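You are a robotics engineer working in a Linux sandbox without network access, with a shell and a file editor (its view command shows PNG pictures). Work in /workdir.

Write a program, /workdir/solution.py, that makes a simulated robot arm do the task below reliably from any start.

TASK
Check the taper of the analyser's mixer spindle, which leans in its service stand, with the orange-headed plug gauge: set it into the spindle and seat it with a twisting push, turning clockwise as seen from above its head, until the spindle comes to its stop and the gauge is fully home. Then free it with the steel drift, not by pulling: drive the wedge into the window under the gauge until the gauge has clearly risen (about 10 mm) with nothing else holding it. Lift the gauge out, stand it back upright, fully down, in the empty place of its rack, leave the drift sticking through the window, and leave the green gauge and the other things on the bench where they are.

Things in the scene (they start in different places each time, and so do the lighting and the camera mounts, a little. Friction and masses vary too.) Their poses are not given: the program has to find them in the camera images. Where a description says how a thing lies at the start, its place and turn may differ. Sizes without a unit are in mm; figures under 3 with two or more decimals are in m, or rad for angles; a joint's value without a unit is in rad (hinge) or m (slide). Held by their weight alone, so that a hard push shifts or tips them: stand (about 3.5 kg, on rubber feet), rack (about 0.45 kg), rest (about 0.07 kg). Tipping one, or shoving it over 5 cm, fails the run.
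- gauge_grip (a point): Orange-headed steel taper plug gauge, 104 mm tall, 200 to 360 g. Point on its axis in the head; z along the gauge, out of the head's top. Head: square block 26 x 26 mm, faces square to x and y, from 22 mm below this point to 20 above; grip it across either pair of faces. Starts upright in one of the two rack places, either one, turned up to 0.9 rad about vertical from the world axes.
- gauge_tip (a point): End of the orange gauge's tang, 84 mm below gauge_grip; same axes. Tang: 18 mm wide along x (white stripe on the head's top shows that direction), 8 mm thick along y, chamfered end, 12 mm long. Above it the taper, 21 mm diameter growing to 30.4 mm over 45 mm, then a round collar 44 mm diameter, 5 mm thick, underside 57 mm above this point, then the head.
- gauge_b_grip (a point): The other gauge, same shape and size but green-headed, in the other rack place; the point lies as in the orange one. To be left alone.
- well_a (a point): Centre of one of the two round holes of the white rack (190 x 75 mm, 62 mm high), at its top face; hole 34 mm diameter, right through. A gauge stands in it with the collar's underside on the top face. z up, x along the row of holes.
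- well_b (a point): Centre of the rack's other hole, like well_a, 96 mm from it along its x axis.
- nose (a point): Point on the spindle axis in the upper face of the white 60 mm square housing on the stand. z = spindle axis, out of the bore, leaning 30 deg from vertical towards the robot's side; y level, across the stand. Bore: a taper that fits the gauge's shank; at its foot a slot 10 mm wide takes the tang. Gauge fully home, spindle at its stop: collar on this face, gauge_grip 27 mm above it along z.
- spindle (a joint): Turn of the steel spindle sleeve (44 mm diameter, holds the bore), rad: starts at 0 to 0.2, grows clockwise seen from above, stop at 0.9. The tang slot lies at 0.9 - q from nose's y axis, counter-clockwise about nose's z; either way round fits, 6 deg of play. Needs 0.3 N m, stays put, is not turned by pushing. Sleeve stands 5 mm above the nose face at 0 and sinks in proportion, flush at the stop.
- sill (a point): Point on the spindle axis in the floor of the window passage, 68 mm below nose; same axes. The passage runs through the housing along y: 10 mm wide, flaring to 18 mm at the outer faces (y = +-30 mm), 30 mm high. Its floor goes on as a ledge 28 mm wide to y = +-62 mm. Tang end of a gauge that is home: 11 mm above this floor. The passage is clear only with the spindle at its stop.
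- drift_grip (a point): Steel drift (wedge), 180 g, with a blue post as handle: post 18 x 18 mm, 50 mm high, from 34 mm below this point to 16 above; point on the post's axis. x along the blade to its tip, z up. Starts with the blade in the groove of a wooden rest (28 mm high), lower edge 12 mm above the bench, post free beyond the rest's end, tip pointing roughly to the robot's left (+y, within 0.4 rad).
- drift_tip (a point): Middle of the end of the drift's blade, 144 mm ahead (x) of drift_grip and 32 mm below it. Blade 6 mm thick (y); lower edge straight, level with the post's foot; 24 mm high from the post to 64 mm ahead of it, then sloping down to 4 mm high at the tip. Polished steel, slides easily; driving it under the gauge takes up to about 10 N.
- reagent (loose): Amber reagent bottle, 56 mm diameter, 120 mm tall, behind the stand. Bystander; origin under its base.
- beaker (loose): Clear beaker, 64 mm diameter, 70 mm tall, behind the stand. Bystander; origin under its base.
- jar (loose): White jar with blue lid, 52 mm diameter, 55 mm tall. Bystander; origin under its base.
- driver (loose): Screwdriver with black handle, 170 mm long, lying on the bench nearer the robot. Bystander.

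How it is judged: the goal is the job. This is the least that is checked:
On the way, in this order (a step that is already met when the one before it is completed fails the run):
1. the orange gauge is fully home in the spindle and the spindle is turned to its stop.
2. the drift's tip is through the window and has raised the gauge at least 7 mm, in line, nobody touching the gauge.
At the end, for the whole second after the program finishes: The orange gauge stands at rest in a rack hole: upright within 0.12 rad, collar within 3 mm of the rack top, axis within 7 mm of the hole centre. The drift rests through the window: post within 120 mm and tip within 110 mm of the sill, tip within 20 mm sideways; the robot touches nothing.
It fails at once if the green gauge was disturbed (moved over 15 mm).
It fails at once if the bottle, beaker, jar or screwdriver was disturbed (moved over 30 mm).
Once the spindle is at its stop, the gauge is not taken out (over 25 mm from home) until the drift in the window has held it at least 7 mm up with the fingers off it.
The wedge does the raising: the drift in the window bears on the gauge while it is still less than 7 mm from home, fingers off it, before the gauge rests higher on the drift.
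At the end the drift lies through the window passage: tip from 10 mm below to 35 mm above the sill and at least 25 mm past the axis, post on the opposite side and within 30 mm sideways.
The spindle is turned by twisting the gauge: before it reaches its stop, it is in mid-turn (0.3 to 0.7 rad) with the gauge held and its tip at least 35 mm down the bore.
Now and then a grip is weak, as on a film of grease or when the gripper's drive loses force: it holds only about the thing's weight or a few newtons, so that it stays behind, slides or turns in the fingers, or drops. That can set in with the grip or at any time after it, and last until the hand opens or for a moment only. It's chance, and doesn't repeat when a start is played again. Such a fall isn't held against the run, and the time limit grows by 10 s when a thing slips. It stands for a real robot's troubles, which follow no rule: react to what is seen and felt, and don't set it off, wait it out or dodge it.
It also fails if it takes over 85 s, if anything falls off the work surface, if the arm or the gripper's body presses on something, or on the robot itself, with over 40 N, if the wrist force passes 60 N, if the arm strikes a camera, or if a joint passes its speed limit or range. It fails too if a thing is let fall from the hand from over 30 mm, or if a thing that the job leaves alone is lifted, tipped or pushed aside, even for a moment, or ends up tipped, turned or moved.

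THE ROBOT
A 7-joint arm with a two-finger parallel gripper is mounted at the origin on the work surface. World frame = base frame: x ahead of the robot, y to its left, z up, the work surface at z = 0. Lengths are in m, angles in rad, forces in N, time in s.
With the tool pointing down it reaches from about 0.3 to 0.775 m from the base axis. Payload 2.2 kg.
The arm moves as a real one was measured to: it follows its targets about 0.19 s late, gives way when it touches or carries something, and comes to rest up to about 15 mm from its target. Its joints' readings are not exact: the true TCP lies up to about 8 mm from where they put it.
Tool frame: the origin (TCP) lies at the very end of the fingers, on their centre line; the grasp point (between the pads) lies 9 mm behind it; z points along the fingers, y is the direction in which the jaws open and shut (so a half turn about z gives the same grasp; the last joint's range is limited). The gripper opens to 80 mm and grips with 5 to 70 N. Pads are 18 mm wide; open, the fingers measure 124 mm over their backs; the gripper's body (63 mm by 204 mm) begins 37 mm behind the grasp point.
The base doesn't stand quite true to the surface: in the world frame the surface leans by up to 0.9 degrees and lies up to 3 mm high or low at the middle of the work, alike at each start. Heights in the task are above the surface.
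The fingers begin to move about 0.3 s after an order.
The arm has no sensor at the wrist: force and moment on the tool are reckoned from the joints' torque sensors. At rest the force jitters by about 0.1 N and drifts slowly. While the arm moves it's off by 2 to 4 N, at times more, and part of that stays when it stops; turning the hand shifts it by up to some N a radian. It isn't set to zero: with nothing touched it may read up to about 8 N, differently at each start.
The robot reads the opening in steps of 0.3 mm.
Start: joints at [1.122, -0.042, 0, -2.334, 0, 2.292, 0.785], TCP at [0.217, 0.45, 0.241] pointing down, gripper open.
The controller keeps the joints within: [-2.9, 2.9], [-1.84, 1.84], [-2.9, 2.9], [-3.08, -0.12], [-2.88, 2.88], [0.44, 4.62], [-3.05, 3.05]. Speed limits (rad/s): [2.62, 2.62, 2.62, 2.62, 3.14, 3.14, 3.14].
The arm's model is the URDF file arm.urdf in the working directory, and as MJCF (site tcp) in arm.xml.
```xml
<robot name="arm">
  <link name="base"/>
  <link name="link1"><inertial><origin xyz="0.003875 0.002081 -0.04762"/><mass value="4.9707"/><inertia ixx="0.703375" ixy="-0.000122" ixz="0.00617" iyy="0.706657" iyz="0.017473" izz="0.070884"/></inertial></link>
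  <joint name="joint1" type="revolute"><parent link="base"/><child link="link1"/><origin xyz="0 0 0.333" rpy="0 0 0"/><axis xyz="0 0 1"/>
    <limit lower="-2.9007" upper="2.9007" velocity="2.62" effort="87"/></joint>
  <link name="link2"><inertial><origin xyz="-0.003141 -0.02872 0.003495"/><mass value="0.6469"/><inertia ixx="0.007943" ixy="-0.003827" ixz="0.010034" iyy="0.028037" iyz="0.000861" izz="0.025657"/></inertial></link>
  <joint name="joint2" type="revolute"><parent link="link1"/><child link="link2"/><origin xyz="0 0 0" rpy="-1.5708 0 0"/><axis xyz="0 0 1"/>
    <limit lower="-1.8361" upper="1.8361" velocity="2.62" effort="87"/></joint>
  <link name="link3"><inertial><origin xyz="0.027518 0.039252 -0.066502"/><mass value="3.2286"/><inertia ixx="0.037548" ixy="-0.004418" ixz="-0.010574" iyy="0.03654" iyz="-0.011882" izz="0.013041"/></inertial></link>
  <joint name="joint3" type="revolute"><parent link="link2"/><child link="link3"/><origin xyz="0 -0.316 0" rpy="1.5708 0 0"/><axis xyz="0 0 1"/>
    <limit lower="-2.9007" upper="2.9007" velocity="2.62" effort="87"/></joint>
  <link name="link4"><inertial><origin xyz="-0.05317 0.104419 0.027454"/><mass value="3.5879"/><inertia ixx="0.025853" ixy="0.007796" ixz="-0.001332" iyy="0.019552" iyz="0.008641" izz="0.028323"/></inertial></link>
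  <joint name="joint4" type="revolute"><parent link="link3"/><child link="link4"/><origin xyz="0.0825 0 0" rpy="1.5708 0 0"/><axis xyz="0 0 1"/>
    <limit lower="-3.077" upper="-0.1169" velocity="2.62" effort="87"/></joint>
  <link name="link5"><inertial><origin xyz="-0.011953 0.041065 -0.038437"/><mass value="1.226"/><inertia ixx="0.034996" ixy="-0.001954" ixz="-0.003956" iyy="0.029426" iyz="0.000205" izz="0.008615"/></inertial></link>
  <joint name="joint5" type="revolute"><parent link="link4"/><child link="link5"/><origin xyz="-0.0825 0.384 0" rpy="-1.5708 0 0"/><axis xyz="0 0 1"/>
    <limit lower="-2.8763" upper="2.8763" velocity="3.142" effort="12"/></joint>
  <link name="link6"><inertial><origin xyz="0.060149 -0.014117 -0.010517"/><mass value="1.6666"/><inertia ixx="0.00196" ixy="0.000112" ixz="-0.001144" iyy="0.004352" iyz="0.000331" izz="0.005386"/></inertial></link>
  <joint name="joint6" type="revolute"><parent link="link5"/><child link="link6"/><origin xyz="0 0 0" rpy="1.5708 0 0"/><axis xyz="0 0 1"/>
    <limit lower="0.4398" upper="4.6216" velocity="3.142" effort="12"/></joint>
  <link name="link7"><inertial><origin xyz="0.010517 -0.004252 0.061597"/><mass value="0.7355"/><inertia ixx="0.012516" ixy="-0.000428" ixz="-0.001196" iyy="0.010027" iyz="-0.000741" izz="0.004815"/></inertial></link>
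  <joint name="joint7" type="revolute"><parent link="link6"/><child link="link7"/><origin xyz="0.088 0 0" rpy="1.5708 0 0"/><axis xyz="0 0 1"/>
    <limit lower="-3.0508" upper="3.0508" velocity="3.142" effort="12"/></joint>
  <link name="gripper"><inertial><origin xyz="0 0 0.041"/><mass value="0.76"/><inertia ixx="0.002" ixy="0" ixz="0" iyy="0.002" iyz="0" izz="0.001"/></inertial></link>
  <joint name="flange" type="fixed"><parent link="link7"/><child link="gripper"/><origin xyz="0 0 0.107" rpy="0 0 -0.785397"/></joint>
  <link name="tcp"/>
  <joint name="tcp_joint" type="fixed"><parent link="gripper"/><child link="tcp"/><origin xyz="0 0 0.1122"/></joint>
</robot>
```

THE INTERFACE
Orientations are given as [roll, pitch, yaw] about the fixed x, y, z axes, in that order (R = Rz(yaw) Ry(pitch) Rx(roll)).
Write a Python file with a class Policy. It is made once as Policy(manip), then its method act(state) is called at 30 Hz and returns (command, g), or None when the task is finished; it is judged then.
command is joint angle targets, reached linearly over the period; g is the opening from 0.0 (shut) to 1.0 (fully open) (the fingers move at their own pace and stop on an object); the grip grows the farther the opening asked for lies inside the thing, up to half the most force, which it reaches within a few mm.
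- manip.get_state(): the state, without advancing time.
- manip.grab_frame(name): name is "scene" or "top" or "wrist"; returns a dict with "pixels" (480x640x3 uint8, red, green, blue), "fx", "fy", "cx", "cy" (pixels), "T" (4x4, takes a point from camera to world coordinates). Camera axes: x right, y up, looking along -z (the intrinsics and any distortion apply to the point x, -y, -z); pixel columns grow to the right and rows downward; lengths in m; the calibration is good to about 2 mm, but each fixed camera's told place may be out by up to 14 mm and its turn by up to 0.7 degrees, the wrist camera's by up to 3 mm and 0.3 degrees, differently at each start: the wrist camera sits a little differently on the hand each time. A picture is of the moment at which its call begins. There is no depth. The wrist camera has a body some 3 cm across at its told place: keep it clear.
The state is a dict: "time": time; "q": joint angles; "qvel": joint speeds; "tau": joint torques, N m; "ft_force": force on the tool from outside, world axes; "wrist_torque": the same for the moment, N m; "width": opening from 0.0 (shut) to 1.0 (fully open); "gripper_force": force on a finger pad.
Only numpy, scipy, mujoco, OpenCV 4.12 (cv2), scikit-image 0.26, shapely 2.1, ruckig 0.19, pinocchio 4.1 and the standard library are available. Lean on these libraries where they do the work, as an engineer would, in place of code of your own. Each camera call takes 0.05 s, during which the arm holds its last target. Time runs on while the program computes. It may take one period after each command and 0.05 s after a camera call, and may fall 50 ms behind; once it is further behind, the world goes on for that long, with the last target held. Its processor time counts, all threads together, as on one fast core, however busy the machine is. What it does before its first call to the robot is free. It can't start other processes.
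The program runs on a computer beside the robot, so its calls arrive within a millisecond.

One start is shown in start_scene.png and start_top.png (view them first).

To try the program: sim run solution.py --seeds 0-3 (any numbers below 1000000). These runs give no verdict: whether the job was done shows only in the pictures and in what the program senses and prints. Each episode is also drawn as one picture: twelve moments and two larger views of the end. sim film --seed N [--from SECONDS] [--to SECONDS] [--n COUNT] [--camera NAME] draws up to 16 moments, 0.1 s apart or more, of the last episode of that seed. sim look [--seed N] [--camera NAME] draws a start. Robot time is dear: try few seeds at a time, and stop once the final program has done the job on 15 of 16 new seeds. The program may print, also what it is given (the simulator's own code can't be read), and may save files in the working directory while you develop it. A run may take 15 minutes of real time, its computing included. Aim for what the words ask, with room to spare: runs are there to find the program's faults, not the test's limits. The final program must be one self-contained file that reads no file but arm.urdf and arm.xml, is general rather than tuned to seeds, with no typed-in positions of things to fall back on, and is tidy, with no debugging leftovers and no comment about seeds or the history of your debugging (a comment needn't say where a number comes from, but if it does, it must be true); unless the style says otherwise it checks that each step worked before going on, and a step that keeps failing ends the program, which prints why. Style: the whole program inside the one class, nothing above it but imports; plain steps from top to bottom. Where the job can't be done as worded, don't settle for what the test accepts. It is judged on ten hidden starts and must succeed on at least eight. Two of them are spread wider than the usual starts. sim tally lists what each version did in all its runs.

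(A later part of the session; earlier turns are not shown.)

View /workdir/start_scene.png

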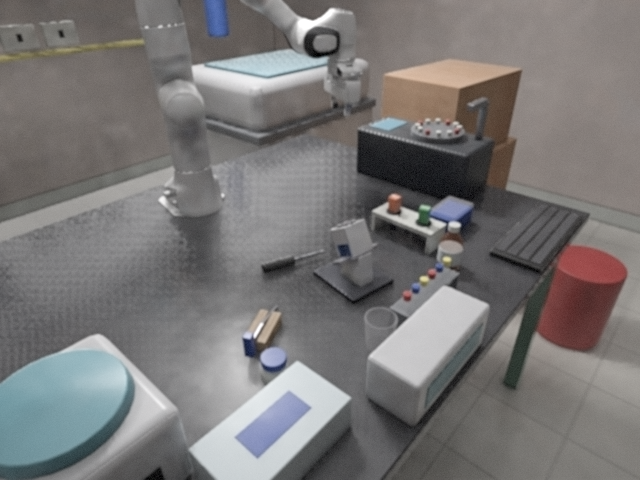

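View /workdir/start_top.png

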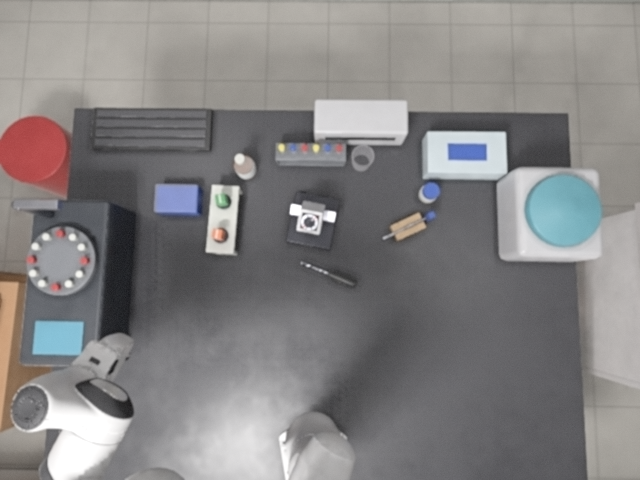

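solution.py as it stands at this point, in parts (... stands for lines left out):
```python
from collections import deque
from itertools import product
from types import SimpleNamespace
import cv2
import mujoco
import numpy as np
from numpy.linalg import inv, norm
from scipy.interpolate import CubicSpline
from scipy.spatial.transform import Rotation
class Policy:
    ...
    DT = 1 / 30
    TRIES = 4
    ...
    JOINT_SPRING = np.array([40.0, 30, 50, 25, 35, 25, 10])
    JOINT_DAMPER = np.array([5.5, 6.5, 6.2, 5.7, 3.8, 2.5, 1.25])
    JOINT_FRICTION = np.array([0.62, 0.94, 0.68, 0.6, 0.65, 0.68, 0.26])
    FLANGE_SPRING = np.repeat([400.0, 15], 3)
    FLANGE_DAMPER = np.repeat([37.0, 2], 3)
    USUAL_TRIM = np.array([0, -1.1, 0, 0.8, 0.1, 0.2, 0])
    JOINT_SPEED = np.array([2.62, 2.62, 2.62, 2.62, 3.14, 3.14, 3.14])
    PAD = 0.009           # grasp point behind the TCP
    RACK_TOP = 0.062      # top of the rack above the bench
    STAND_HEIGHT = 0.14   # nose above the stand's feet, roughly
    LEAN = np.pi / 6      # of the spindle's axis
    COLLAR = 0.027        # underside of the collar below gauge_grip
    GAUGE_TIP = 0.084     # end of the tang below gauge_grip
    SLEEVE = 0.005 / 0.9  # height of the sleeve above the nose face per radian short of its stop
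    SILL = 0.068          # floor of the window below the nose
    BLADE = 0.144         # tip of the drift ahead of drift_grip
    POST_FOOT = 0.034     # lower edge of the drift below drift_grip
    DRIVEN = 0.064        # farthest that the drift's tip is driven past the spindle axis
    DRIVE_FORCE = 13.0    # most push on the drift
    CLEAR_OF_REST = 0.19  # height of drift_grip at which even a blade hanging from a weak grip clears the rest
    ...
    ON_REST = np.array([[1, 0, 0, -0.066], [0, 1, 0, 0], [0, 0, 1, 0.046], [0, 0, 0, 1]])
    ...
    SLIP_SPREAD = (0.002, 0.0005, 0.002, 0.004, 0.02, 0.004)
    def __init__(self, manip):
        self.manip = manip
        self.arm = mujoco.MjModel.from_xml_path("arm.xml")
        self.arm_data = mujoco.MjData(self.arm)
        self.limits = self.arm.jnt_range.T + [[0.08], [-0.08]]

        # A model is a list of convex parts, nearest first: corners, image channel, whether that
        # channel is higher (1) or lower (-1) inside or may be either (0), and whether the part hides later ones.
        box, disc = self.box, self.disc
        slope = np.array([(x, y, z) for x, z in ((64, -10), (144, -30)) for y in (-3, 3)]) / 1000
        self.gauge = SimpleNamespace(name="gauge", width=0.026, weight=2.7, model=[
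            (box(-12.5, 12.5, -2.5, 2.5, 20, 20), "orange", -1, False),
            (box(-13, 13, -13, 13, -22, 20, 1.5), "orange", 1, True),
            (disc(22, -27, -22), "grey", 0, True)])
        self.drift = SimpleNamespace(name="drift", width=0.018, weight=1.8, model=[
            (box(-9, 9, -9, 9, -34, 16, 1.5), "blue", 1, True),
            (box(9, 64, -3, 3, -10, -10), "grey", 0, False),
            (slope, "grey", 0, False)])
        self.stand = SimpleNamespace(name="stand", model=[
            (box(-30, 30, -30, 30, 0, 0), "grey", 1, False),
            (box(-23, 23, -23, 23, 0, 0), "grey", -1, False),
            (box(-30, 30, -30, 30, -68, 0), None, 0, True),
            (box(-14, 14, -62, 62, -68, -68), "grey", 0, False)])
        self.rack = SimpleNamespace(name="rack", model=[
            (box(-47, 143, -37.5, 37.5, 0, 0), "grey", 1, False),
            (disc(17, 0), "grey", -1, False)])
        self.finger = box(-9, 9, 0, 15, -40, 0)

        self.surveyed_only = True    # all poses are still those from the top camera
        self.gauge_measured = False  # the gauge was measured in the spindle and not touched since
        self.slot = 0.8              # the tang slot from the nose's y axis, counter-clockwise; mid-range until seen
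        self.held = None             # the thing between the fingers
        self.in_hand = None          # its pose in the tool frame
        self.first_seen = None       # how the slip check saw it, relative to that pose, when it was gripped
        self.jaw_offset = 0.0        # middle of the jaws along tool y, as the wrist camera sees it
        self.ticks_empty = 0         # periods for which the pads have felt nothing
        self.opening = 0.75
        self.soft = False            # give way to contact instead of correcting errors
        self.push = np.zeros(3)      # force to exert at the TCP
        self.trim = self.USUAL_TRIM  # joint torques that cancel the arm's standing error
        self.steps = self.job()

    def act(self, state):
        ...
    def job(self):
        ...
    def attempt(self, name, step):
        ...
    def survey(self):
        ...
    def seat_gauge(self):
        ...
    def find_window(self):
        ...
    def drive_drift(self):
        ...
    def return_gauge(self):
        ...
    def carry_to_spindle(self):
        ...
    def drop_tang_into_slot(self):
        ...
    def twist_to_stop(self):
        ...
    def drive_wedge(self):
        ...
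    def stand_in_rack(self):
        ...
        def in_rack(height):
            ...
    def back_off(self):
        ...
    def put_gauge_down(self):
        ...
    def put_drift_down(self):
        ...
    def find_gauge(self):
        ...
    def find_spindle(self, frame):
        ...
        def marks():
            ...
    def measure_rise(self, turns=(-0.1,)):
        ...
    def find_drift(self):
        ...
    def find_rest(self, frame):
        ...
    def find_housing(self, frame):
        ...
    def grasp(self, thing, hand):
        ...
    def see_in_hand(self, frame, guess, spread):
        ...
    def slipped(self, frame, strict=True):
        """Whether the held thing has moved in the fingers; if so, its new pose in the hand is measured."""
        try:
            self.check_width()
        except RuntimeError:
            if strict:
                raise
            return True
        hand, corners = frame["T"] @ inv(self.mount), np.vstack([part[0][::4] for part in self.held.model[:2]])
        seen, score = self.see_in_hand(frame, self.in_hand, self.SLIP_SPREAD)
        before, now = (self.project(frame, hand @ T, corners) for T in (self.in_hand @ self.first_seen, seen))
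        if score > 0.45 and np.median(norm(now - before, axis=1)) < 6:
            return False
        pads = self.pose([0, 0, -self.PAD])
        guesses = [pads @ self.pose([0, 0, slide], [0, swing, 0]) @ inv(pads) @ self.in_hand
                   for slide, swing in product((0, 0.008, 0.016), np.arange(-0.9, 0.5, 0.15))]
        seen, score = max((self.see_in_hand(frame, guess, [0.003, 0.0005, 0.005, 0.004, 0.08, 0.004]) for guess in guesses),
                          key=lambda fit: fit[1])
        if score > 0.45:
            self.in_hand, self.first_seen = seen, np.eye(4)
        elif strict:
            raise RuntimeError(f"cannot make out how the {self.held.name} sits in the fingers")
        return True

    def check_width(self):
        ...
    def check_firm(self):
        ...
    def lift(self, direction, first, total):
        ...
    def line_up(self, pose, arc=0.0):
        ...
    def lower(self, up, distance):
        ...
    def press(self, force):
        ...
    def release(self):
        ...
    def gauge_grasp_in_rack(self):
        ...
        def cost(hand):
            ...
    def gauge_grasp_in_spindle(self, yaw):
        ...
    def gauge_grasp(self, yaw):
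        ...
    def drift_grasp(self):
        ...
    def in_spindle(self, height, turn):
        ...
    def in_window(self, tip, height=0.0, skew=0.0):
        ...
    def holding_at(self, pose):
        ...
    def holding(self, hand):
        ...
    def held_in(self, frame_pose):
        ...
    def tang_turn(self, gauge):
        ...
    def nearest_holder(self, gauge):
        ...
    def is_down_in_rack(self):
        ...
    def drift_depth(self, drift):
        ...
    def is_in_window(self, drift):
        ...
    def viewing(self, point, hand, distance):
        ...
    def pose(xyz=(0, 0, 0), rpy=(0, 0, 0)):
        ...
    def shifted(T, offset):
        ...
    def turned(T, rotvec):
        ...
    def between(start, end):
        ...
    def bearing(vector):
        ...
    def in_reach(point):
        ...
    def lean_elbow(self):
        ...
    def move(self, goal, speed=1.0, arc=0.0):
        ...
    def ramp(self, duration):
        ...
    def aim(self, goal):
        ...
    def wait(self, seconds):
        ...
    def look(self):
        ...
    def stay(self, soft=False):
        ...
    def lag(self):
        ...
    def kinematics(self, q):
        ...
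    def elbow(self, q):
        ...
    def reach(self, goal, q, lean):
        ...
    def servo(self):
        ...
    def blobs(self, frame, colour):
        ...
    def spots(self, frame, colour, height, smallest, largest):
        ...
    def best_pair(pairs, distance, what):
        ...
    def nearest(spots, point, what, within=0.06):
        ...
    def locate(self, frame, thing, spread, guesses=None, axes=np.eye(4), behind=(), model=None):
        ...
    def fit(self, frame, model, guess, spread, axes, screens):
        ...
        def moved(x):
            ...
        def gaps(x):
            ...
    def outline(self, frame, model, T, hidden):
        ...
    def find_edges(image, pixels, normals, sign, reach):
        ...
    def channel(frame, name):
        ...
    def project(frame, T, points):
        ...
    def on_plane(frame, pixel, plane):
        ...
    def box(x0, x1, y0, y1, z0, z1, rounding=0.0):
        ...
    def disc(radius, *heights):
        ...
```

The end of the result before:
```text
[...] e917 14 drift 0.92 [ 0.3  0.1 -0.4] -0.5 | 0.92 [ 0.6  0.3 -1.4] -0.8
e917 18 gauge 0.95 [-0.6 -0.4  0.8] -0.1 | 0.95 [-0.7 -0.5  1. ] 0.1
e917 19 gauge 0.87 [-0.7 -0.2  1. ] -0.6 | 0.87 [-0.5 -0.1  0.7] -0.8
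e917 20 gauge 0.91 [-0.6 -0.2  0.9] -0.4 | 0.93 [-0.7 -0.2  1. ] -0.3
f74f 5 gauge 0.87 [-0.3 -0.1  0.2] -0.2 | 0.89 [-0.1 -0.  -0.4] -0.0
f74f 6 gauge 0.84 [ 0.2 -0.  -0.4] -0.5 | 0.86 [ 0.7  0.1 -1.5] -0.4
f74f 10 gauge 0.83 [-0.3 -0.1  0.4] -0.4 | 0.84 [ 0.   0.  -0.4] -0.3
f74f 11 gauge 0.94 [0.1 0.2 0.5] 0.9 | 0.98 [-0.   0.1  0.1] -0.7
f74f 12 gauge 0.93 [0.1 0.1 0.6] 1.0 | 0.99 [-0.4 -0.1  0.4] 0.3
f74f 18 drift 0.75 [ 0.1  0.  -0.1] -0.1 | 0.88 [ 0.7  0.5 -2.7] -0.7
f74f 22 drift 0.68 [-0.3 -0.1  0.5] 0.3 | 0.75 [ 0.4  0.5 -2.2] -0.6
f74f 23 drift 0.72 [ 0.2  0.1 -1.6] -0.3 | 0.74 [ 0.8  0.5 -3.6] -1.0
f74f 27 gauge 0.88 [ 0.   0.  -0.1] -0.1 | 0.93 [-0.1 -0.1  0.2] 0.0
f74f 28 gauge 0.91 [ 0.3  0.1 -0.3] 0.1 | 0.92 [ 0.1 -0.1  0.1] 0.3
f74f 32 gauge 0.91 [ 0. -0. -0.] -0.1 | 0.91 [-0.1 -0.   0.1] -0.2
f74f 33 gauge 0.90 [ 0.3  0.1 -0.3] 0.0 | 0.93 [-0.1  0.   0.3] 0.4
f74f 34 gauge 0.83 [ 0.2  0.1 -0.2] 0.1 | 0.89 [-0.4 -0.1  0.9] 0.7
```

```bash
cd /workdir && python3 - <<'EOF'
s=open('solution.py').read()
def rep(a,b,n=1):
    global s
    assert s.count(a)==n,(a,s.count(a))
    s=s.replace(a,b)
rep('''        if score > 0.45:
            self.in_hand, self.first_seen = seen, np.eye(4)
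        elif strict:
''','''        if score > 0.45:
            offset, turn = self.between(self.in_hand, seen)
            if norm(offset) < self.held.doubt and norm(turn) < 0.05:
                return False
            self.in_hand, self.first_seen = seen, np.eye(4)
        elif strict:
''')
rep('weight=2.7, model','weight=2.7, doubt=0.0025, model')
rep('weight=1.8, model','weight=1.8, doubt=0.005, model')
rep('''and whether the part hides later ones.
''','''and whether the part hides later ones.
        # doubt is how far the camera may misplace the thing between the fingers.
''')
open('solution.py','w').write(s)
EOF
sim run solution.py --seeds 300-305
```

```text
seed 300: ran (44.43 s)
  peaks (forces smoothed over 0.04 s; joint_speed as a share of its limit): {'wrist_N': 13.68, 'joint_speed': 0.62}
  printed:
    The drift holds the gauge 8.1 mm up.
    Done: gauge seated, freed with the drift and back in its rack.
seed 301: stopped at 24.02 s: the arm or the gripper's body pressed on something with over 40 N (gripper body/arm wrist3 on centrifuge_c0) (24.02 s, 0.05 s of it while the program computed)
  peaks (forces smoothed over 0.04 s; joint_speed as a share of its limit): {'wrist_N': 40.5, 'joint_speed': 0.62}
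seed 302: ran (44.43 s, 0.07 s of it while the program computed)
  peaks (forces smoothed over 0.04 s; joint_speed as a share of its limit): {'wrist_N': 18.76, 'joint_speed': 0.62}
  printed:
    The drift holds the gauge 9.2 mm up.
    Done: gauge seated, freed with the drift and back in its rack.
seed 303: ran (58.22 s, 0.3 s of it while the program computed)
  peaks (forces smoothed over 0.04 s; joint_speed as a share of its limit): {'wrist_N': 15.22, 'joint_speed': 0.62}
  printed:
    Trying to seat the gauge: the grip on the gauge is weak.
    Trying to drive the drift: the drift slipped in the fingers.
    The drift holds the gauge 8.9 mm up.
    Done: gauge seated, freed with the drift and back in its rack.
seed 304: ran (55.22 s, 0.6 s of it while the program computed)
  peaks (forces smoothed over 0.04 s; joint_speed as a share of its limit): {'wrist_N': 15.74, 'joint_speed': 0.62}
  printed:
    Trying to drive the drift: the gauge has risen by only 8 mm.
    The drift holds the gauge 7.9 mm up.
    The gauge slipped in the fingers.
    Done: gauge seated, freed with the drift and back in its rack.
seed 305: ran (58.43 s)
  peaks (forces smoothed over 0.04 s; joint_speed as a share of its limit): {'wrist_N': 14.54, 'joint_speed': 0.62}
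  printed:
    Trying to seat the gauge: the grip on the gauge is weak.
    Trying to drive the drift: the grip on the drift is weak.
    The drift holds the gauge 8.5 mm up.
    Done: gauge seated, freed with the drift and back in its rack.
seed 300 drawn, picture: /workdir/pics/film_51_300.png
seed 301 drawn, picture: /workdir/pics/film_51_301.png
seed 302 drawn, picture: /workdir/pics/film_51_302.png
seed 303 drawn, picture: /workdir/pics/film_51_303.png
seed 304 drawn, picture: /workdir/pics/film_51_304.png
seed 305 drawn, picture: /workdir/pics/film_51_305.png
6 run
```

View /workdir/pics/film_51_301.png

```bash
cd /workdir; grep -n "geom\|mesh" arm.xml | head -40; ls pics | head -80; cat dev/sur.py
```

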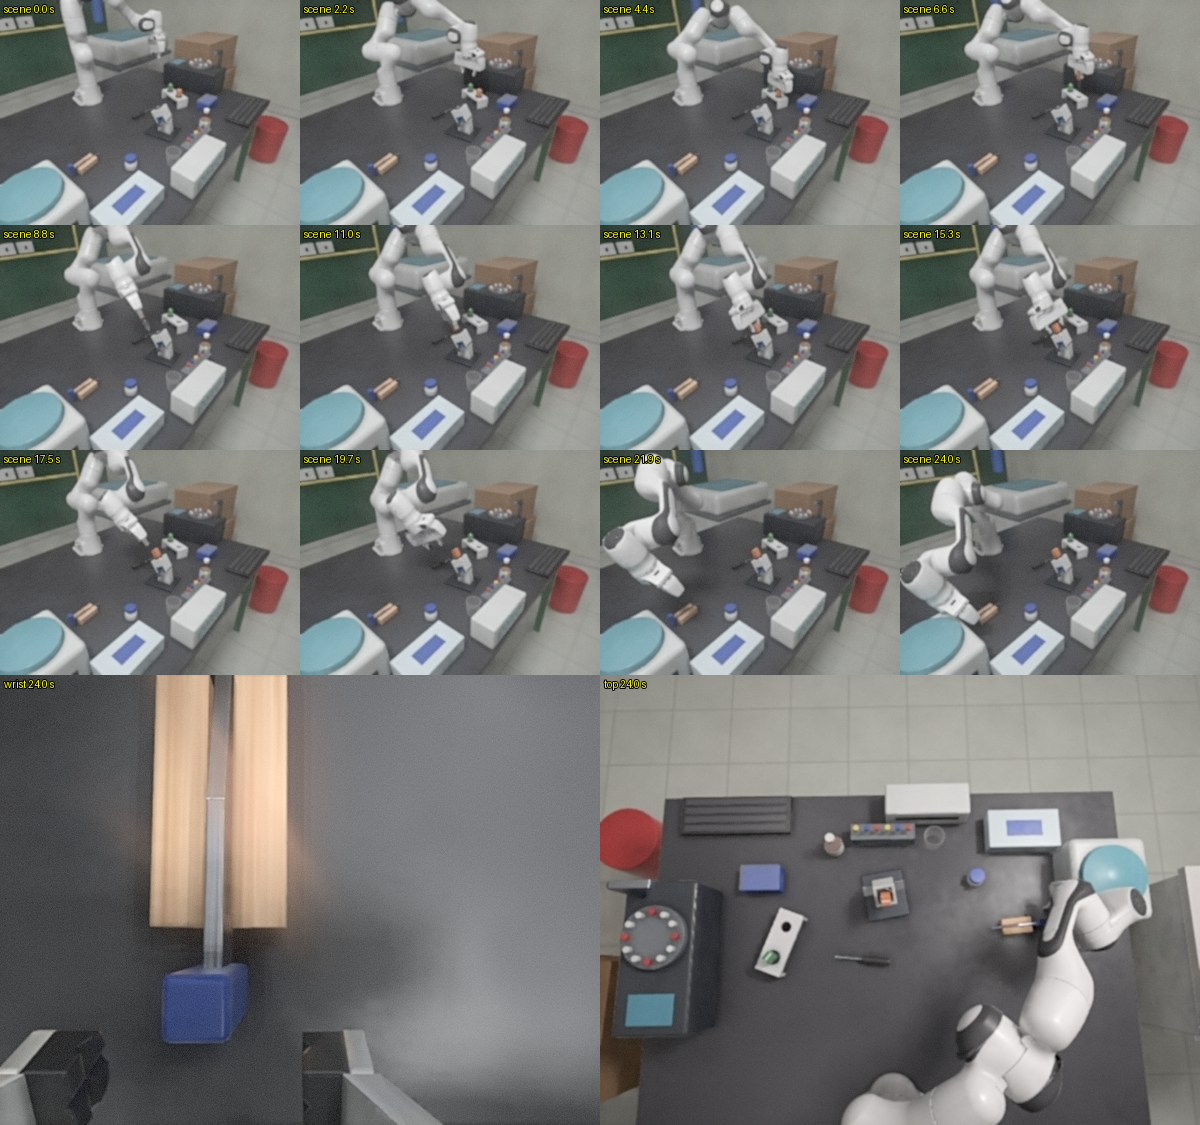

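```text
film_12_3.png
film_12_4.png
film_12_5.png
film_12_6.png
film_13_6.png
film_17_4.png
film_17_5.png
film_17_6.png
film_17_7.png
film_19_4.png
film_19_6.png
film_22_4.png
film_22_5.png
film_22_6.png
film_25_4.png
film_25_5.png
film_25_6.png
film_28_4.png
film_28_5.png
film_28_6.png
film_29_6.png
film_31_4.png
film_31_5.png
film_35_100.png
film_35_101.png
film_35_102.png
film_35_103.png
film_37_100.png
film_37_101.png
film_39_100.png
film_39_101.png
film_3_2.png
film_40_104.png
film_44_200.png
film_44_201.png
film_44_202.png
film_44_203.png
film_45_200.png
film_4_2.png
film_51_300.png
film_51_301.png
film_51_302.png
film_51_303.png
film_51_304.png
film_51_305.png
film_5_2.png
film_6_2.png
film_7_2.png
film_8_2.png
look_1.png
look_10.png
look_11.png
look_12.png
look_13.png
look_14.png
look_15.png
look_16.png
look_17.png
look_18.png
look_19.png
look_2.png
look_20.png
look_21.png
look_22.png
look_23.png
look_24.png
look_25.png
look_26.png
look_27.png
look_28.png
look_29.png
look_3.png
look_30.png
look_31.png
look_32.png
look_33.png
look_34.png
look_35.png
look_36.png
look_37.png
"""Offline surrogate of the arm, from the identified impedance."""
import numpy as np,mujoco
class Sur:
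    def __init__(s,fs=1.,load=.2,delay=.062):
        s.m=m=mujoco.MjModel.from_xml_path('/workdir/arm.xml');m.opt.gravity[:]=0;m.opt.timestep=1/600;m.opt.integrator=3
        m.dof_frictionloss[:]=fs*np.array([.72,1.08,.78,.72,.76,.8,.31]);m.dof_solimp[:,:2]=.9999;m.dof_solref[:,0]=.004
        s.Dq=np.array([4,6,5,5,3,2,1.]);m.dof_damping[:]=s.Dq+[1.2,.2,.7,.7,.7,.5,.15]
        s.d=mujoco.MjData(m);s.d.qpos[:]=[1.122,-.042,0,-2.334,0,2.292,.785];mujoco.mj_forward(m,s.d)
        s.c=s.d.qpos.copy();s.buf=[s.c.copy()]*int(delay*600);s.load=load
    def step(s,c,n=20):
        m,d=s.m,s.d;J=np.zeros((6,7))
        for i in range(n):
            s.buf.append(s.c+(c-s.c)*(i+1)/n);e=s.buf.pop(0)-d.qpos
            mujoco.mj_jacBody(m,d,J[:3],J[3:],m.body('gripper').id)
            d.qfrc_applied[:]=np.array([40,30,50,25,35,25,10])*e+J.T@(np.repeat([400,15],3)*(J@e)-np.repeat([37,2],3)*(J@d.qvel))-J[2]*s.load*9.81
            mujoco.mj_step(m,d)
        s.c=c.copy()
    def get_state(s): return dict(time=s.d.time,q=s.d.qpos+np.random.randn(7)*3e-6,qvel=s.d.qvel+np.random.randn(7)*1e-3,ft_force=np.zeros(3),wrist_torque=np.zeros(3),width=1.,gripper_force=0.)
if __name__=='__main__':
    import pickle
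    l,f=pickle.load(open('data/p1.pkl','rb'));S=Sur();E=[]
    for st,c,g in l:
        if st['time']-S.d.time>.02:S.step(S.c,int(round((st['time']-S.d.time)*600)))
        E.append(S.d.qpos-st['q']);S.step(c)
    print((np.std(E,0)*1e3).round(1),(np.abs(E).max(0)*1e3).round(1))
```

```bash
cd /workdir; sim look --seed 301 --camera top; sim look --seed 301 --camera scene; python3 - <<'EOF'
import pickle,cv2,numpy as np
l,f=pickle.load(open('data/p1.pkl','rb'))
for x in f[:3]: print(x['T'].round(3),x['fx'],x['cx'],x['cy'])
cv2.imwrite('data/v.png',cv2.resize(np.hstack([f[0]['pixels'],f[1]['pixels']])[...,::-1],None,fx=1.5,fy=1.5,interpolation=cv2.INTER_CUBIC))
EOF
cat arm.xml | head -60; cat dev/t4.py
```

View /workdir/data/v.png

```text
picture: /workdir/pics/look_74.png
picture: /workdir/pics/look_75.png
[[ 0.013  0.989 -0.15   0.395]
 [-0.999  0.019  0.037  0.011]
 [ 0.039  0.15   0.988  1.268]
 [ 0.     0.     0.     1.   ]] 427.3709872334806 318.51509195443055 240.63104355193423
[[ 0.757 -0.336  0.561  1.133]
 [ 0.653  0.428 -0.625 -0.668]
 [-0.031  0.839  0.543  0.652]
 [ 0.     0.     0.     1.   ]] 442.35488877564774 322.77125863765673 240.18105271775843
[[ 0.901  0.41   0.143  0.267]
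 [-0.435  0.85   0.298  0.504]
 [ 0.001 -0.331  0.944  0.333]
 [ 0.     0.     0.     1.   ]] 499.3413506988526 324.1335093349664 244.43100632335936
<mujoco model="arm">
  <compiler angle="radian" eulerseq="XYZ"/>
  <worldbody>
    <body name="link1" pos="0 0 0.333" euler="0 0 0">
      <joint name="joint1" axis="0 0 1" range="-2.9007 2.9007" armature="0.254"/>
      <inertial pos="0.003875 0.002081 -0.04762" mass="4.9707" fullinertia="0.703375 0.706657 0.070884 -0.000122 0.00617 0.017473"/>
      <body name="link2" pos="0 0 0" euler="-1.5708 0 0">
        <joint name="joint2" axis="0 0 1" range="-1.8361 1.8361" armature="0.169"/>
        <inertial pos="-0.003141 -0.02872 0.003495" mass="0.6469" fullinertia="0.007943 0.028037 0.025657 -0.003827 0.010034 0.000861"/>
        <body name="link3" pos="0 -0.316 0" euler="1.5708 0 0">
          <joint name="joint3" axis="0 0 1" range="-2.9007 2.9007" armature="0.118"/>
          <inertial pos="0.027518 0.039252 -0.066502" mass="3.2286" fullinertia="0.037548 0.03654 0.013041 -0.004418 -0.010574 -0.011882"/>
          <body name="link4" pos="0.0825 0 0" euler="1.5708 0 0">
            <joint name="joint4" axis="0 0 1" range="-3.077 -0.1169" armature="0.106"/>
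            <inertial pos="-0.05317 0.104419 0.027454" mass="3.5879" fullinertia="0.025853 0.019552 0.028323 0.007796 -0.001332 0.008641"/>
            <body name="link5" pos="-0.0825 0.384 0" euler="-1.5708 0 0">
              <joint name="joint5" axis="0 0 1" range="-2.8763 2.8763" armature="0.0643"/>
              <inertial pos="-0.011953 0.041065 -0.038437" mass="1.226" fullinertia="0.034996 0.029426 0.008615 -0.001954 -0.003956 0.000205"/>
              <body name="link6" pos="0 0 0" euler="1.5708 0 0">
                <joint name="joint6" axis="0 0 1" range="0.4398 4.6216" armature="0.0464"/>
                <inertial pos="0.060149 -0.014117 -0.010517" mass="1.6666" fullinertia="0.00196 0.004352 0.005386 0.000112 -0.001144 0.000331"/>
                <body name="link7" pos="0.088 0 0" euler="1.5708 0 0">
                  <joint name="joint7" axis="0 0 1" range="-3.0508 3.0508" armature="0.0324"/>
                  <inertial pos="0.010517 -0.004252 0.061597" mass="0.7355" fullinertia="0.012516 0.010027 0.004815 -0.000428 -0.001196 -0.000741"/>
                  <body name="gripper" pos="0 0 0.107" euler="0 0 -0.785397">
                    <inertial pos="0 0 0.041" mass="0.76" diaginertia="0.002 0.002 0.001"/>
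                    <site name="tcp" pos="0 0 0.1122"/>
                  </body>
                </body>
              </body>
            </body>
          </body>
        </body>
      </body>
    </body>
  </worldbody>
</mujoco>import sys,pickle,time,numpy as np,mujoco;sys.path.insert(0,'.')
sys.path.insert(0,"dev")
from s2 import Policy
from numpy.linalg import inv,norm
from itertools import product
from multiprocessing import Pool
np.set_printoptions(precision=2,suppress=True,linewidth=170)
P=Policy(None);l,f=pickle.load(open('data/p1.pkl','rb'));q0=l[0][0]['q'];P.mount=inv(P.kinematics(q0)[0])@f[2]['T'];P.lag=lambda:np.zeros(3)
def run(a):
    (x,y,yaw),rk,dr,gy,k=a
    P.stand.pose=P.pose([x,y,.14],[0,-np.pi/6,yaw]);g=P.gauge_grasp(-k*np.pi/2);n=P.stand.pose[:3,3];D=P.pose([*dr[:2],.046],[0,0,dr[2]]);up=P.pose([0,0,-.05])
    W=[(1,P.pose([*rk,.2],[np.pi,0,1.57])),(1,P.pose([*rk,.13],[np.pi,0,gy])),(0,P.pose([*rk,.08],[np.pi,0,gy])),(0,P.pose([*rk,.22],[np.pi,0,gy])),(1,P.in_spindle(.1,.8)@g@P.pose([-.045,.01,0])),(0,P.in_spindle(.07,.8)@g),(0,P.in_spindle(0,.8)@g),(0,P.in_spindle(0,-.3)@g),(0,P.in_spindle(.06,0)@g),
       (1,P.viewing(n,P.in_window(0)@P.drift_grasp(),.21)),(1,P.viewing((D@[.05,0,0,1])[:3],D@P.drift_grasp(),.23)),(1,D@P.drift_grasp()@up),(0,D@P.drift_grasp()),(0,P.shifted(D@P.drift_grasp(),[0,0,.035])),(1,P.in_window(-.075,.02)@P.drift_grasp()),(0,P.in_window(.064)@P.drift_grasp()),(0,P.in_window(.064,.1)@P.drift_grasp()),(1,P.viewing(n,P.in_spindle(0,0)@P.gauge_grasp(0),.21)),(1,P.in_spindle(0,0)@P.gauge_grasp(0)@up),(0,P.in_spindle(0,0)@P.gauge_grasp(0)),(0,P.in_spindle(.085,0)@P.gauge_grasp(0)),(1,P.pose([*rk,.22],[np.pi,0,1.57]))]
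    P.joints=q0.copy();list(P.lean_elbow());out=[];Q=[]
    for tr,G in W:
        q=P.joints;sm=9;r=0;n_=0;dev=0;S=P.goal;o,t=P.between(S,G);t0=time.time();c=0
        for _ in P.move(G):
            if n_==0:c=time.time()-t0
            T,J,_=P.kinematics(P.joints);r=max(r,(abs(P.joints-q)/P.JOINT_SPEED).max()*30);q=P.joints;Q.append(q);n_+=1
            s=(T[:3,3]-S[:3,3])@o/(o@o+1e-12);dev=max(dev,norm(P.between(T,P.turned(S,s*t) if tr else P.goal)[1]))
        if (n_>95 or r>.7 or np.linalg.svd(J*np.array([1,1,1,.3,.3,.3])[:,None])[1][-1]<.035):print(len(out),x,y,yaw,G[:3,3],n_,round(r,2),Q[-n_],q)
        out.append([np.linalg.svd(J*np.array([1,1,1,.3,.3,.3])[:,None])[1][-1]*10,r,n_/30,dev,c,norm(T[:3,3]-G[:3,3])*1e3])
    return out,np.min(Q,0),np.max(Q,0)
rs=np.random.RandomState(0)
C=[((x,y,yaw),rs.uniform([.35,.12],[.66,.36]),rs.uniform([.35,-.40,1.05],[.63,-.22,2.1]),rs.uniform(.6,2.5),k) for x,y,yaw,k in product((.55,.6,.67),(-.03,.12),(-.33,0,.33),(0,1))]
with Pool(4) as p:r=p.map(run,C)
o=np.array([x[0] for x in r])
print('smin',o[...,0].min(0));print('rate',o[...,1].max(0));print('tmean',o[...,2].mean(0));print('tmax',o[...,2].max(0));print('dev',o[...,3].max(0));print('cpu',o[...,4].max(0));print('err',o[...,5].max(0));print(np.min([x[1] for x in r],0),np.max([x[2] for x in r],0))
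```

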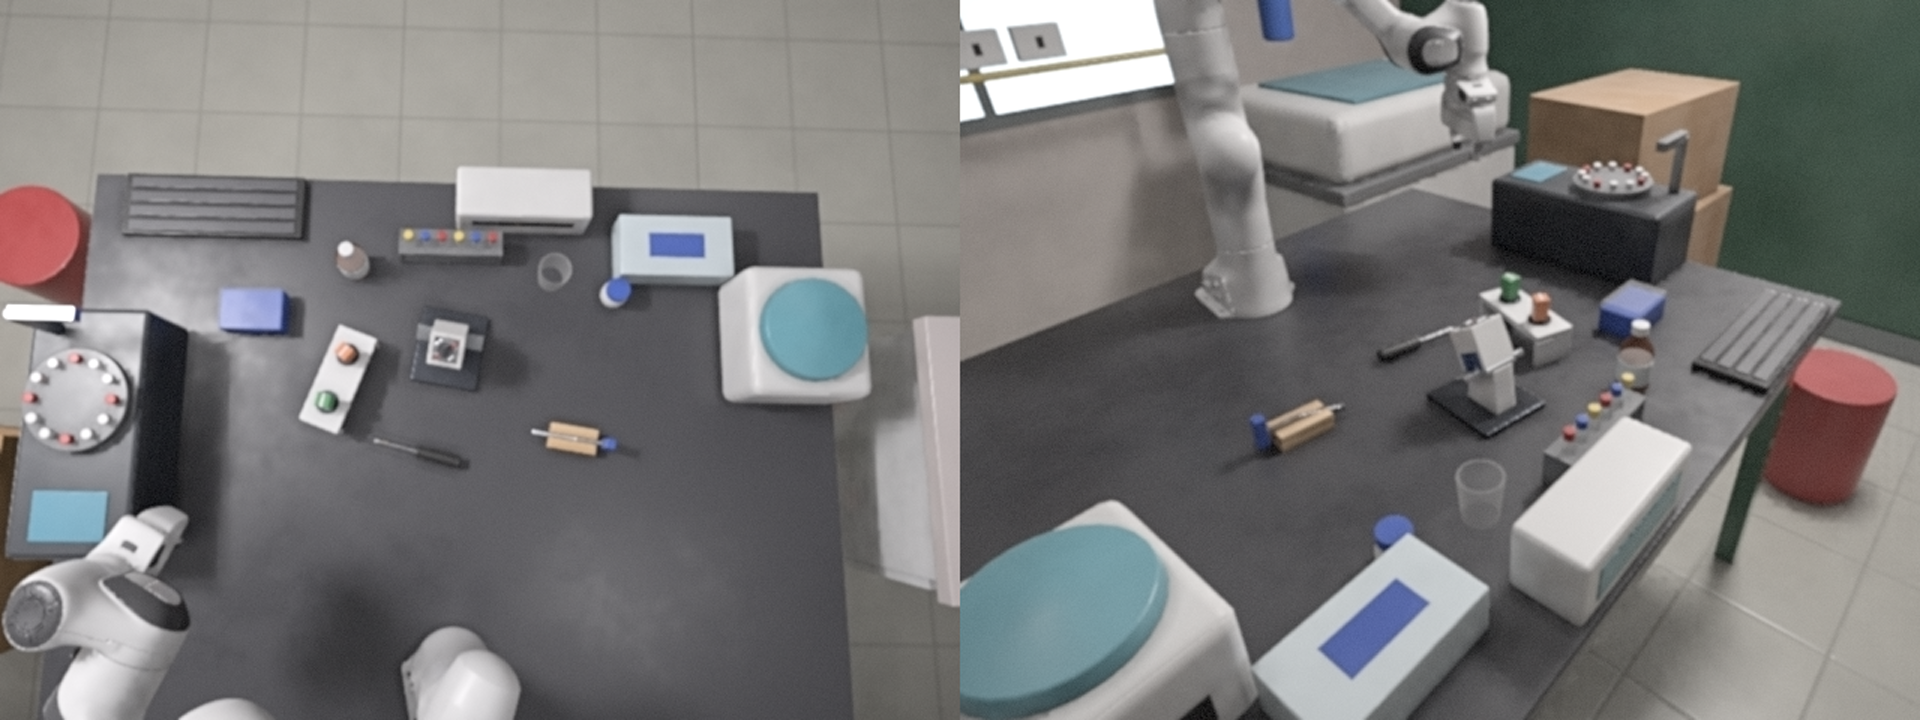

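```bash
cd /workdir; cat > dev/cf.py <<'EOF'
import pickle,cv2,numpy as np,sys;sys.path.insert(0,'.')
from solution import Policy
from numpy.linalg import inv,norm
np.set_printoptions(precision=3,suppress=True,linewidth=170)
P=Policy(None)
l,f=pickle.load(open('data/p1.pkl','rb'))
for z in(0,.17,.19,.21,.23):
    pl=P.pose([0,0,z])
    print(z,P.on_plane(f[0],(755/1.5,400/1.5),pl),P.on_plane(f[1],(153/1.5,503/1.5),pl),'|',P.on_plane(f[0],(750/1.5,270/1.5),pl),P.on_plane(f[1],(278/1.5,612/1.5),pl),'base',P.on_plane(f[0],(724/1.5,400/1.5),P.pose()),P.on_plane(f[0],(720/1.5,290/1.5),P.pose()))
out=[]
for i in list(range(1,76)):
    im=cv2.imread(f'pics/look_{i}.png')
    if im is None or im.shape[:2]!=(480,640):continue
    fr=dict(f[0],pixels=im[...,::-1].copy())
    try:R=P.find_rest(fr)
    except RuntimeError:continue
    h,s,v=cv2.split(cv2.cvtColor(cv2.GaussianBlur(im,(0,0),.8),cv2.COLOR_BGR2HSV));m=((abs(h.astype(int)-94)<8)&(s>50)&(v>70)).astype(np.uint8);m[:,:450]=0
    n,lab,st,c=cv2.connectedComponentsWithStats(m)
    if n<2: continue
    k=1+st[1:,4].argmax();C=P.on_plane(fr,c[k],P.pose([0,0,.22]));D=R@P.ON_REST
    out.append([i,*D[:2,3],P.bearing(D[:,0]),*C[:2],st[k,4],np.median(h[lab==k]),np.median(s[lab==k])])
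out=np.array(out);print(out[np.argsort(out[:,2])])
EOF
python3 dev/cf.py
```

```text
0 [ 0.519 -0.597  0.   ] [ 0.335 -0.477  0.   ] | [ 0.79 -0.6   0.  ] [ 0.621 -0.469  0.   ] base [ 0.518 -0.533  0.   ] [ 0.746 -0.535  0.   ]
0.17 [ 0.502 -0.515  0.17 ] [ 0.543 -0.527  0.17 ] | [ 0.737 -0.518  0.17 ] [ 0.754 -0.521  0.17 ] base [ 0.518 -0.533  0.   ] [ 0.746 -0.535  0.   ]
0.19 [ 0.5   -0.506  0.19 ] [ 0.568 -0.533  0.19 ] | [ 0.731 -0.509  0.19 ] [ 0.77  -0.527  0.19 ] base [ 0.518 -0.533  0.   ] [ 0.746 -0.535  0.   ]
0.21 [ 0.498 -0.496  0.21 ] [ 0.592 -0.539  0.21 ] | [ 0.725 -0.499  0.21 ] [ 0.786 -0.533  0.21 ] base [ 0.518 -0.533  0.   ] [ 0.746 -0.535  0.   ]
0.23 [ 0.496 -0.486  0.23 ] [ 0.617 -0.545  0.23 ] | [ 0.718 -0.489  0.23 ] [ 0.801 -0.539  0.23 ] base [ 0.518 -0.533  0.   ] [ 0.746 -0.535  0.   ]
[[  74.       0.515   -0.472    1.687    0.629   -0.62  3441.      95.      71.   ]
 [  46.       0.577   -0.462    1.654    0.637   -0.64  3986.      96.      85.   ]
 [  36.       0.611   -0.447    1.532    0.638   -0.626 3813.      96.      86.   ]
 [  29.       0.417   -0.44     1.144    0.64    -0.594 3707.      97.      80.   ]
 [  35.       0.454   -0.422    1.525    0.623   -0.616 3777.      96.      82.   ]
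 [  51.       0.412   -0.418    1.697    0.627   -0.6   3643.      97.      76.   ]
 [  13.       0.433   -0.413    1.265    0.626   -0.604 3594.      96.      72.   ]
 [  11.       0.474   -0.413    1.39     0.632   -0.6   3828.      96.      86.   ]
 [  67.       0.447   -0.41     1.625    0.611   -0.644 4139.      96.      81.   ]
 [  60.       0.581   -0.407    1.687    0.613   -0.611 3910.      96.      89.   ]
 [  22.       0.536   -0.402    1.377    0.643   -0.617 3952.      96.      84.   ]
 [  23.       0.49    -0.4      1.588    0.633   -0.613 3741.      96.      82.   ]
 [  28.       0.401   -0.394    1.265    0.63    -0.601 3347.      96.      77.   ]
 [  70.       0.599   -0.392    2.167    0.624   -0.61  3897.      96.      88.   ]
 [  30.       0.537   -0.391    1.506    0.629   -0.596 3809.      96.      85.   ]
 [  10.       0.6     -0.386    1.202    0.642   -0.605 3807.      95.      82.   ]
 [  61.       0.462   -0.384    1.585    0.637   -0.599 3161.      96.      79.   ]
 [  53.       0.564   -0.382    1.49     0.643   -0.614 3940.      96.      89.   ]
 [  58.       0.601   -0.38     2.025    0.644   -0.633 4036.      96.      84.   ]
 [  62.       0.501   -0.375    1.422    0.661   -0.597 3602.      96.      71.   ]
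 [   8.       0.422   -0.372    1.083    0.62    -0.644 4104.      97.      87.   ]
 [   5.       0.566   -0.365    2.066    0.617   -0.624 3901.      95.      84.   ]
 [  32.       0.536   -0.365    1.088    0.629   -0.613 3543.      96.      82.   ]
 [  57.       0.432   -0.365    1.159    0.63    -0.641 4125.      96.      88.   ]
 [  33.       0.514   -0.362    1.729    0.614   -0.636 3950.      96.      88.   ]
 [  42.       0.54    -0.359    1.284    0.64    -0.646 4202.      96.      86.   ]
 [  49.       0.523   -0.355    1.011    0.63    -0.632 3908.      96.      81.   ]
 [  68.       0.445   -0.353    1.309    0.622   -0.603 3897.      95.      86.   ]
 [  48.       0.639   -0.352    1.913    0.632   -0.606 3085.      96.      77.   ]
 [  25.       0.562   -0.35     2.197    0.645   -0.633 3442.      96.      81.   ]
 [  65.       0.547   -0.346    1.203    0.656   -0.604 3876.      96.      83.   ]
 [  44.       0.428   -0.342    1.39     0.64    -0.635 4147.      96.      83.   ]
 [  26.       0.559   -0.342    1.413    0.627   -0.64  4072.      97.      85.   ]
 [  71.       0.532   -0.34     2.098    0.64    -0.597 3760.      96.      84.   ]
 [  55.       0.609   -0.339    1.391    0.66    -0.617 3883.      95.      81.   ]
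 [  59.       0.557   -0.339    1.588    0.643   -0.623 3925.      96.      79.   ]
 [  72.       0.351   -0.336    1.057    0.647   -0.605 3924.      96.      80.   ]
 [  69.       0.521   -0.326    1.15     0.645   -0.613 3375.      97.      82.   ]
 [  40.       0.403   -0.326    1.444    0.606   -0.589 3670.      96.      85.   ]
 [  39.       0.411   -0.325    1.121    0.641   -0.619 3768.      96.      69.   ]
 [  73.       0.616   -0.32     1.734    0.649   -0.634 4115.      95.      84.   ]
 [  50.       0.524   -0.318    1.587    0.649   -0.623 3859.      95.      71.   ]
 [   6.       0.635   -0.306    1.524    0.643   -0.607 3874.      96.      90.   ]
 [  47.       0.473   -0.303    1.728    0.632   -0.638 3356.      96.      77.   ]
 [  56.       0.632   -0.302    1.79     0.665   -0.633 4124.      96.      84.   ]
 [   4.       0.557   -0.301    1.722    0.636   -0.641 3983.      95.      88.   ]
 [   9.       0.547   -0.295    2.042    0.615   -0.601 3801.      95.      83.   ]
 [   2.       0.577   -0.293    2.164    0.64    -0.607 3837.      95.      85.   ]
 [  12.       0.505   -0.292    1.586    0.635   -0.626 3883.      95.      83.   ]
 [  66.       0.55    -0.29     1.711    0.643   -0.639 4053.      96.      87.   ]
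 [  52.       0.541   -0.288    1.321    0.631   -0.631 4153.      95.      85.   ]
 [   3.       0.427   -0.285    1.422    0.62    -0.598 3744.      96.      88.   ]
 [  63.       0.57    -0.282    1.668    0.649   -0.613 3774.      96.      76.   ]
 [  24.       0.653   -0.278    1.915    0.63    -0.636 3209.      96.      74.   ]
 [  37.       0.569   -0.268    1.472    0.607   -0.631 3647.      96.      81.   ]
 [  64.       0.494   -0.267    1.902    0.64    -0.609 3842.      96.      88.   ]
 [  27.       0.598   -0.259    1.644    0.639   -0.632 4022.      96.      88.   ]
 [  38.       0.658   -0.256    2.553    0.649   -0.649 4231.      95.      86.   ]
 [  54.       0.536   -0.254    1.247    0.641   -0.641 4096.      96.      85.   ]
 [  34.       0.483   -0.248    1.586    0.658   -0.611 3418.      97.      77.   ]
 [  31.       0.572   -0.248    2.075    0.643   -0.645 4219.      96.      88.   ]
 [  41.       0.512   -0.245    2.089    0.666   -0.618 4045.      95.      87.   ]
 [  43.       0.491   -0.243    1.321    0.608   -0.611 3112.      97.      72.   ]
 [  45.       0.619   -0.243    1.914    0.626   -0.595 3791.      97.      84.   ]
 [   7.       0.426   -0.216    1.577    0.619   -0.613 3975.      96.      81.   ]]
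```

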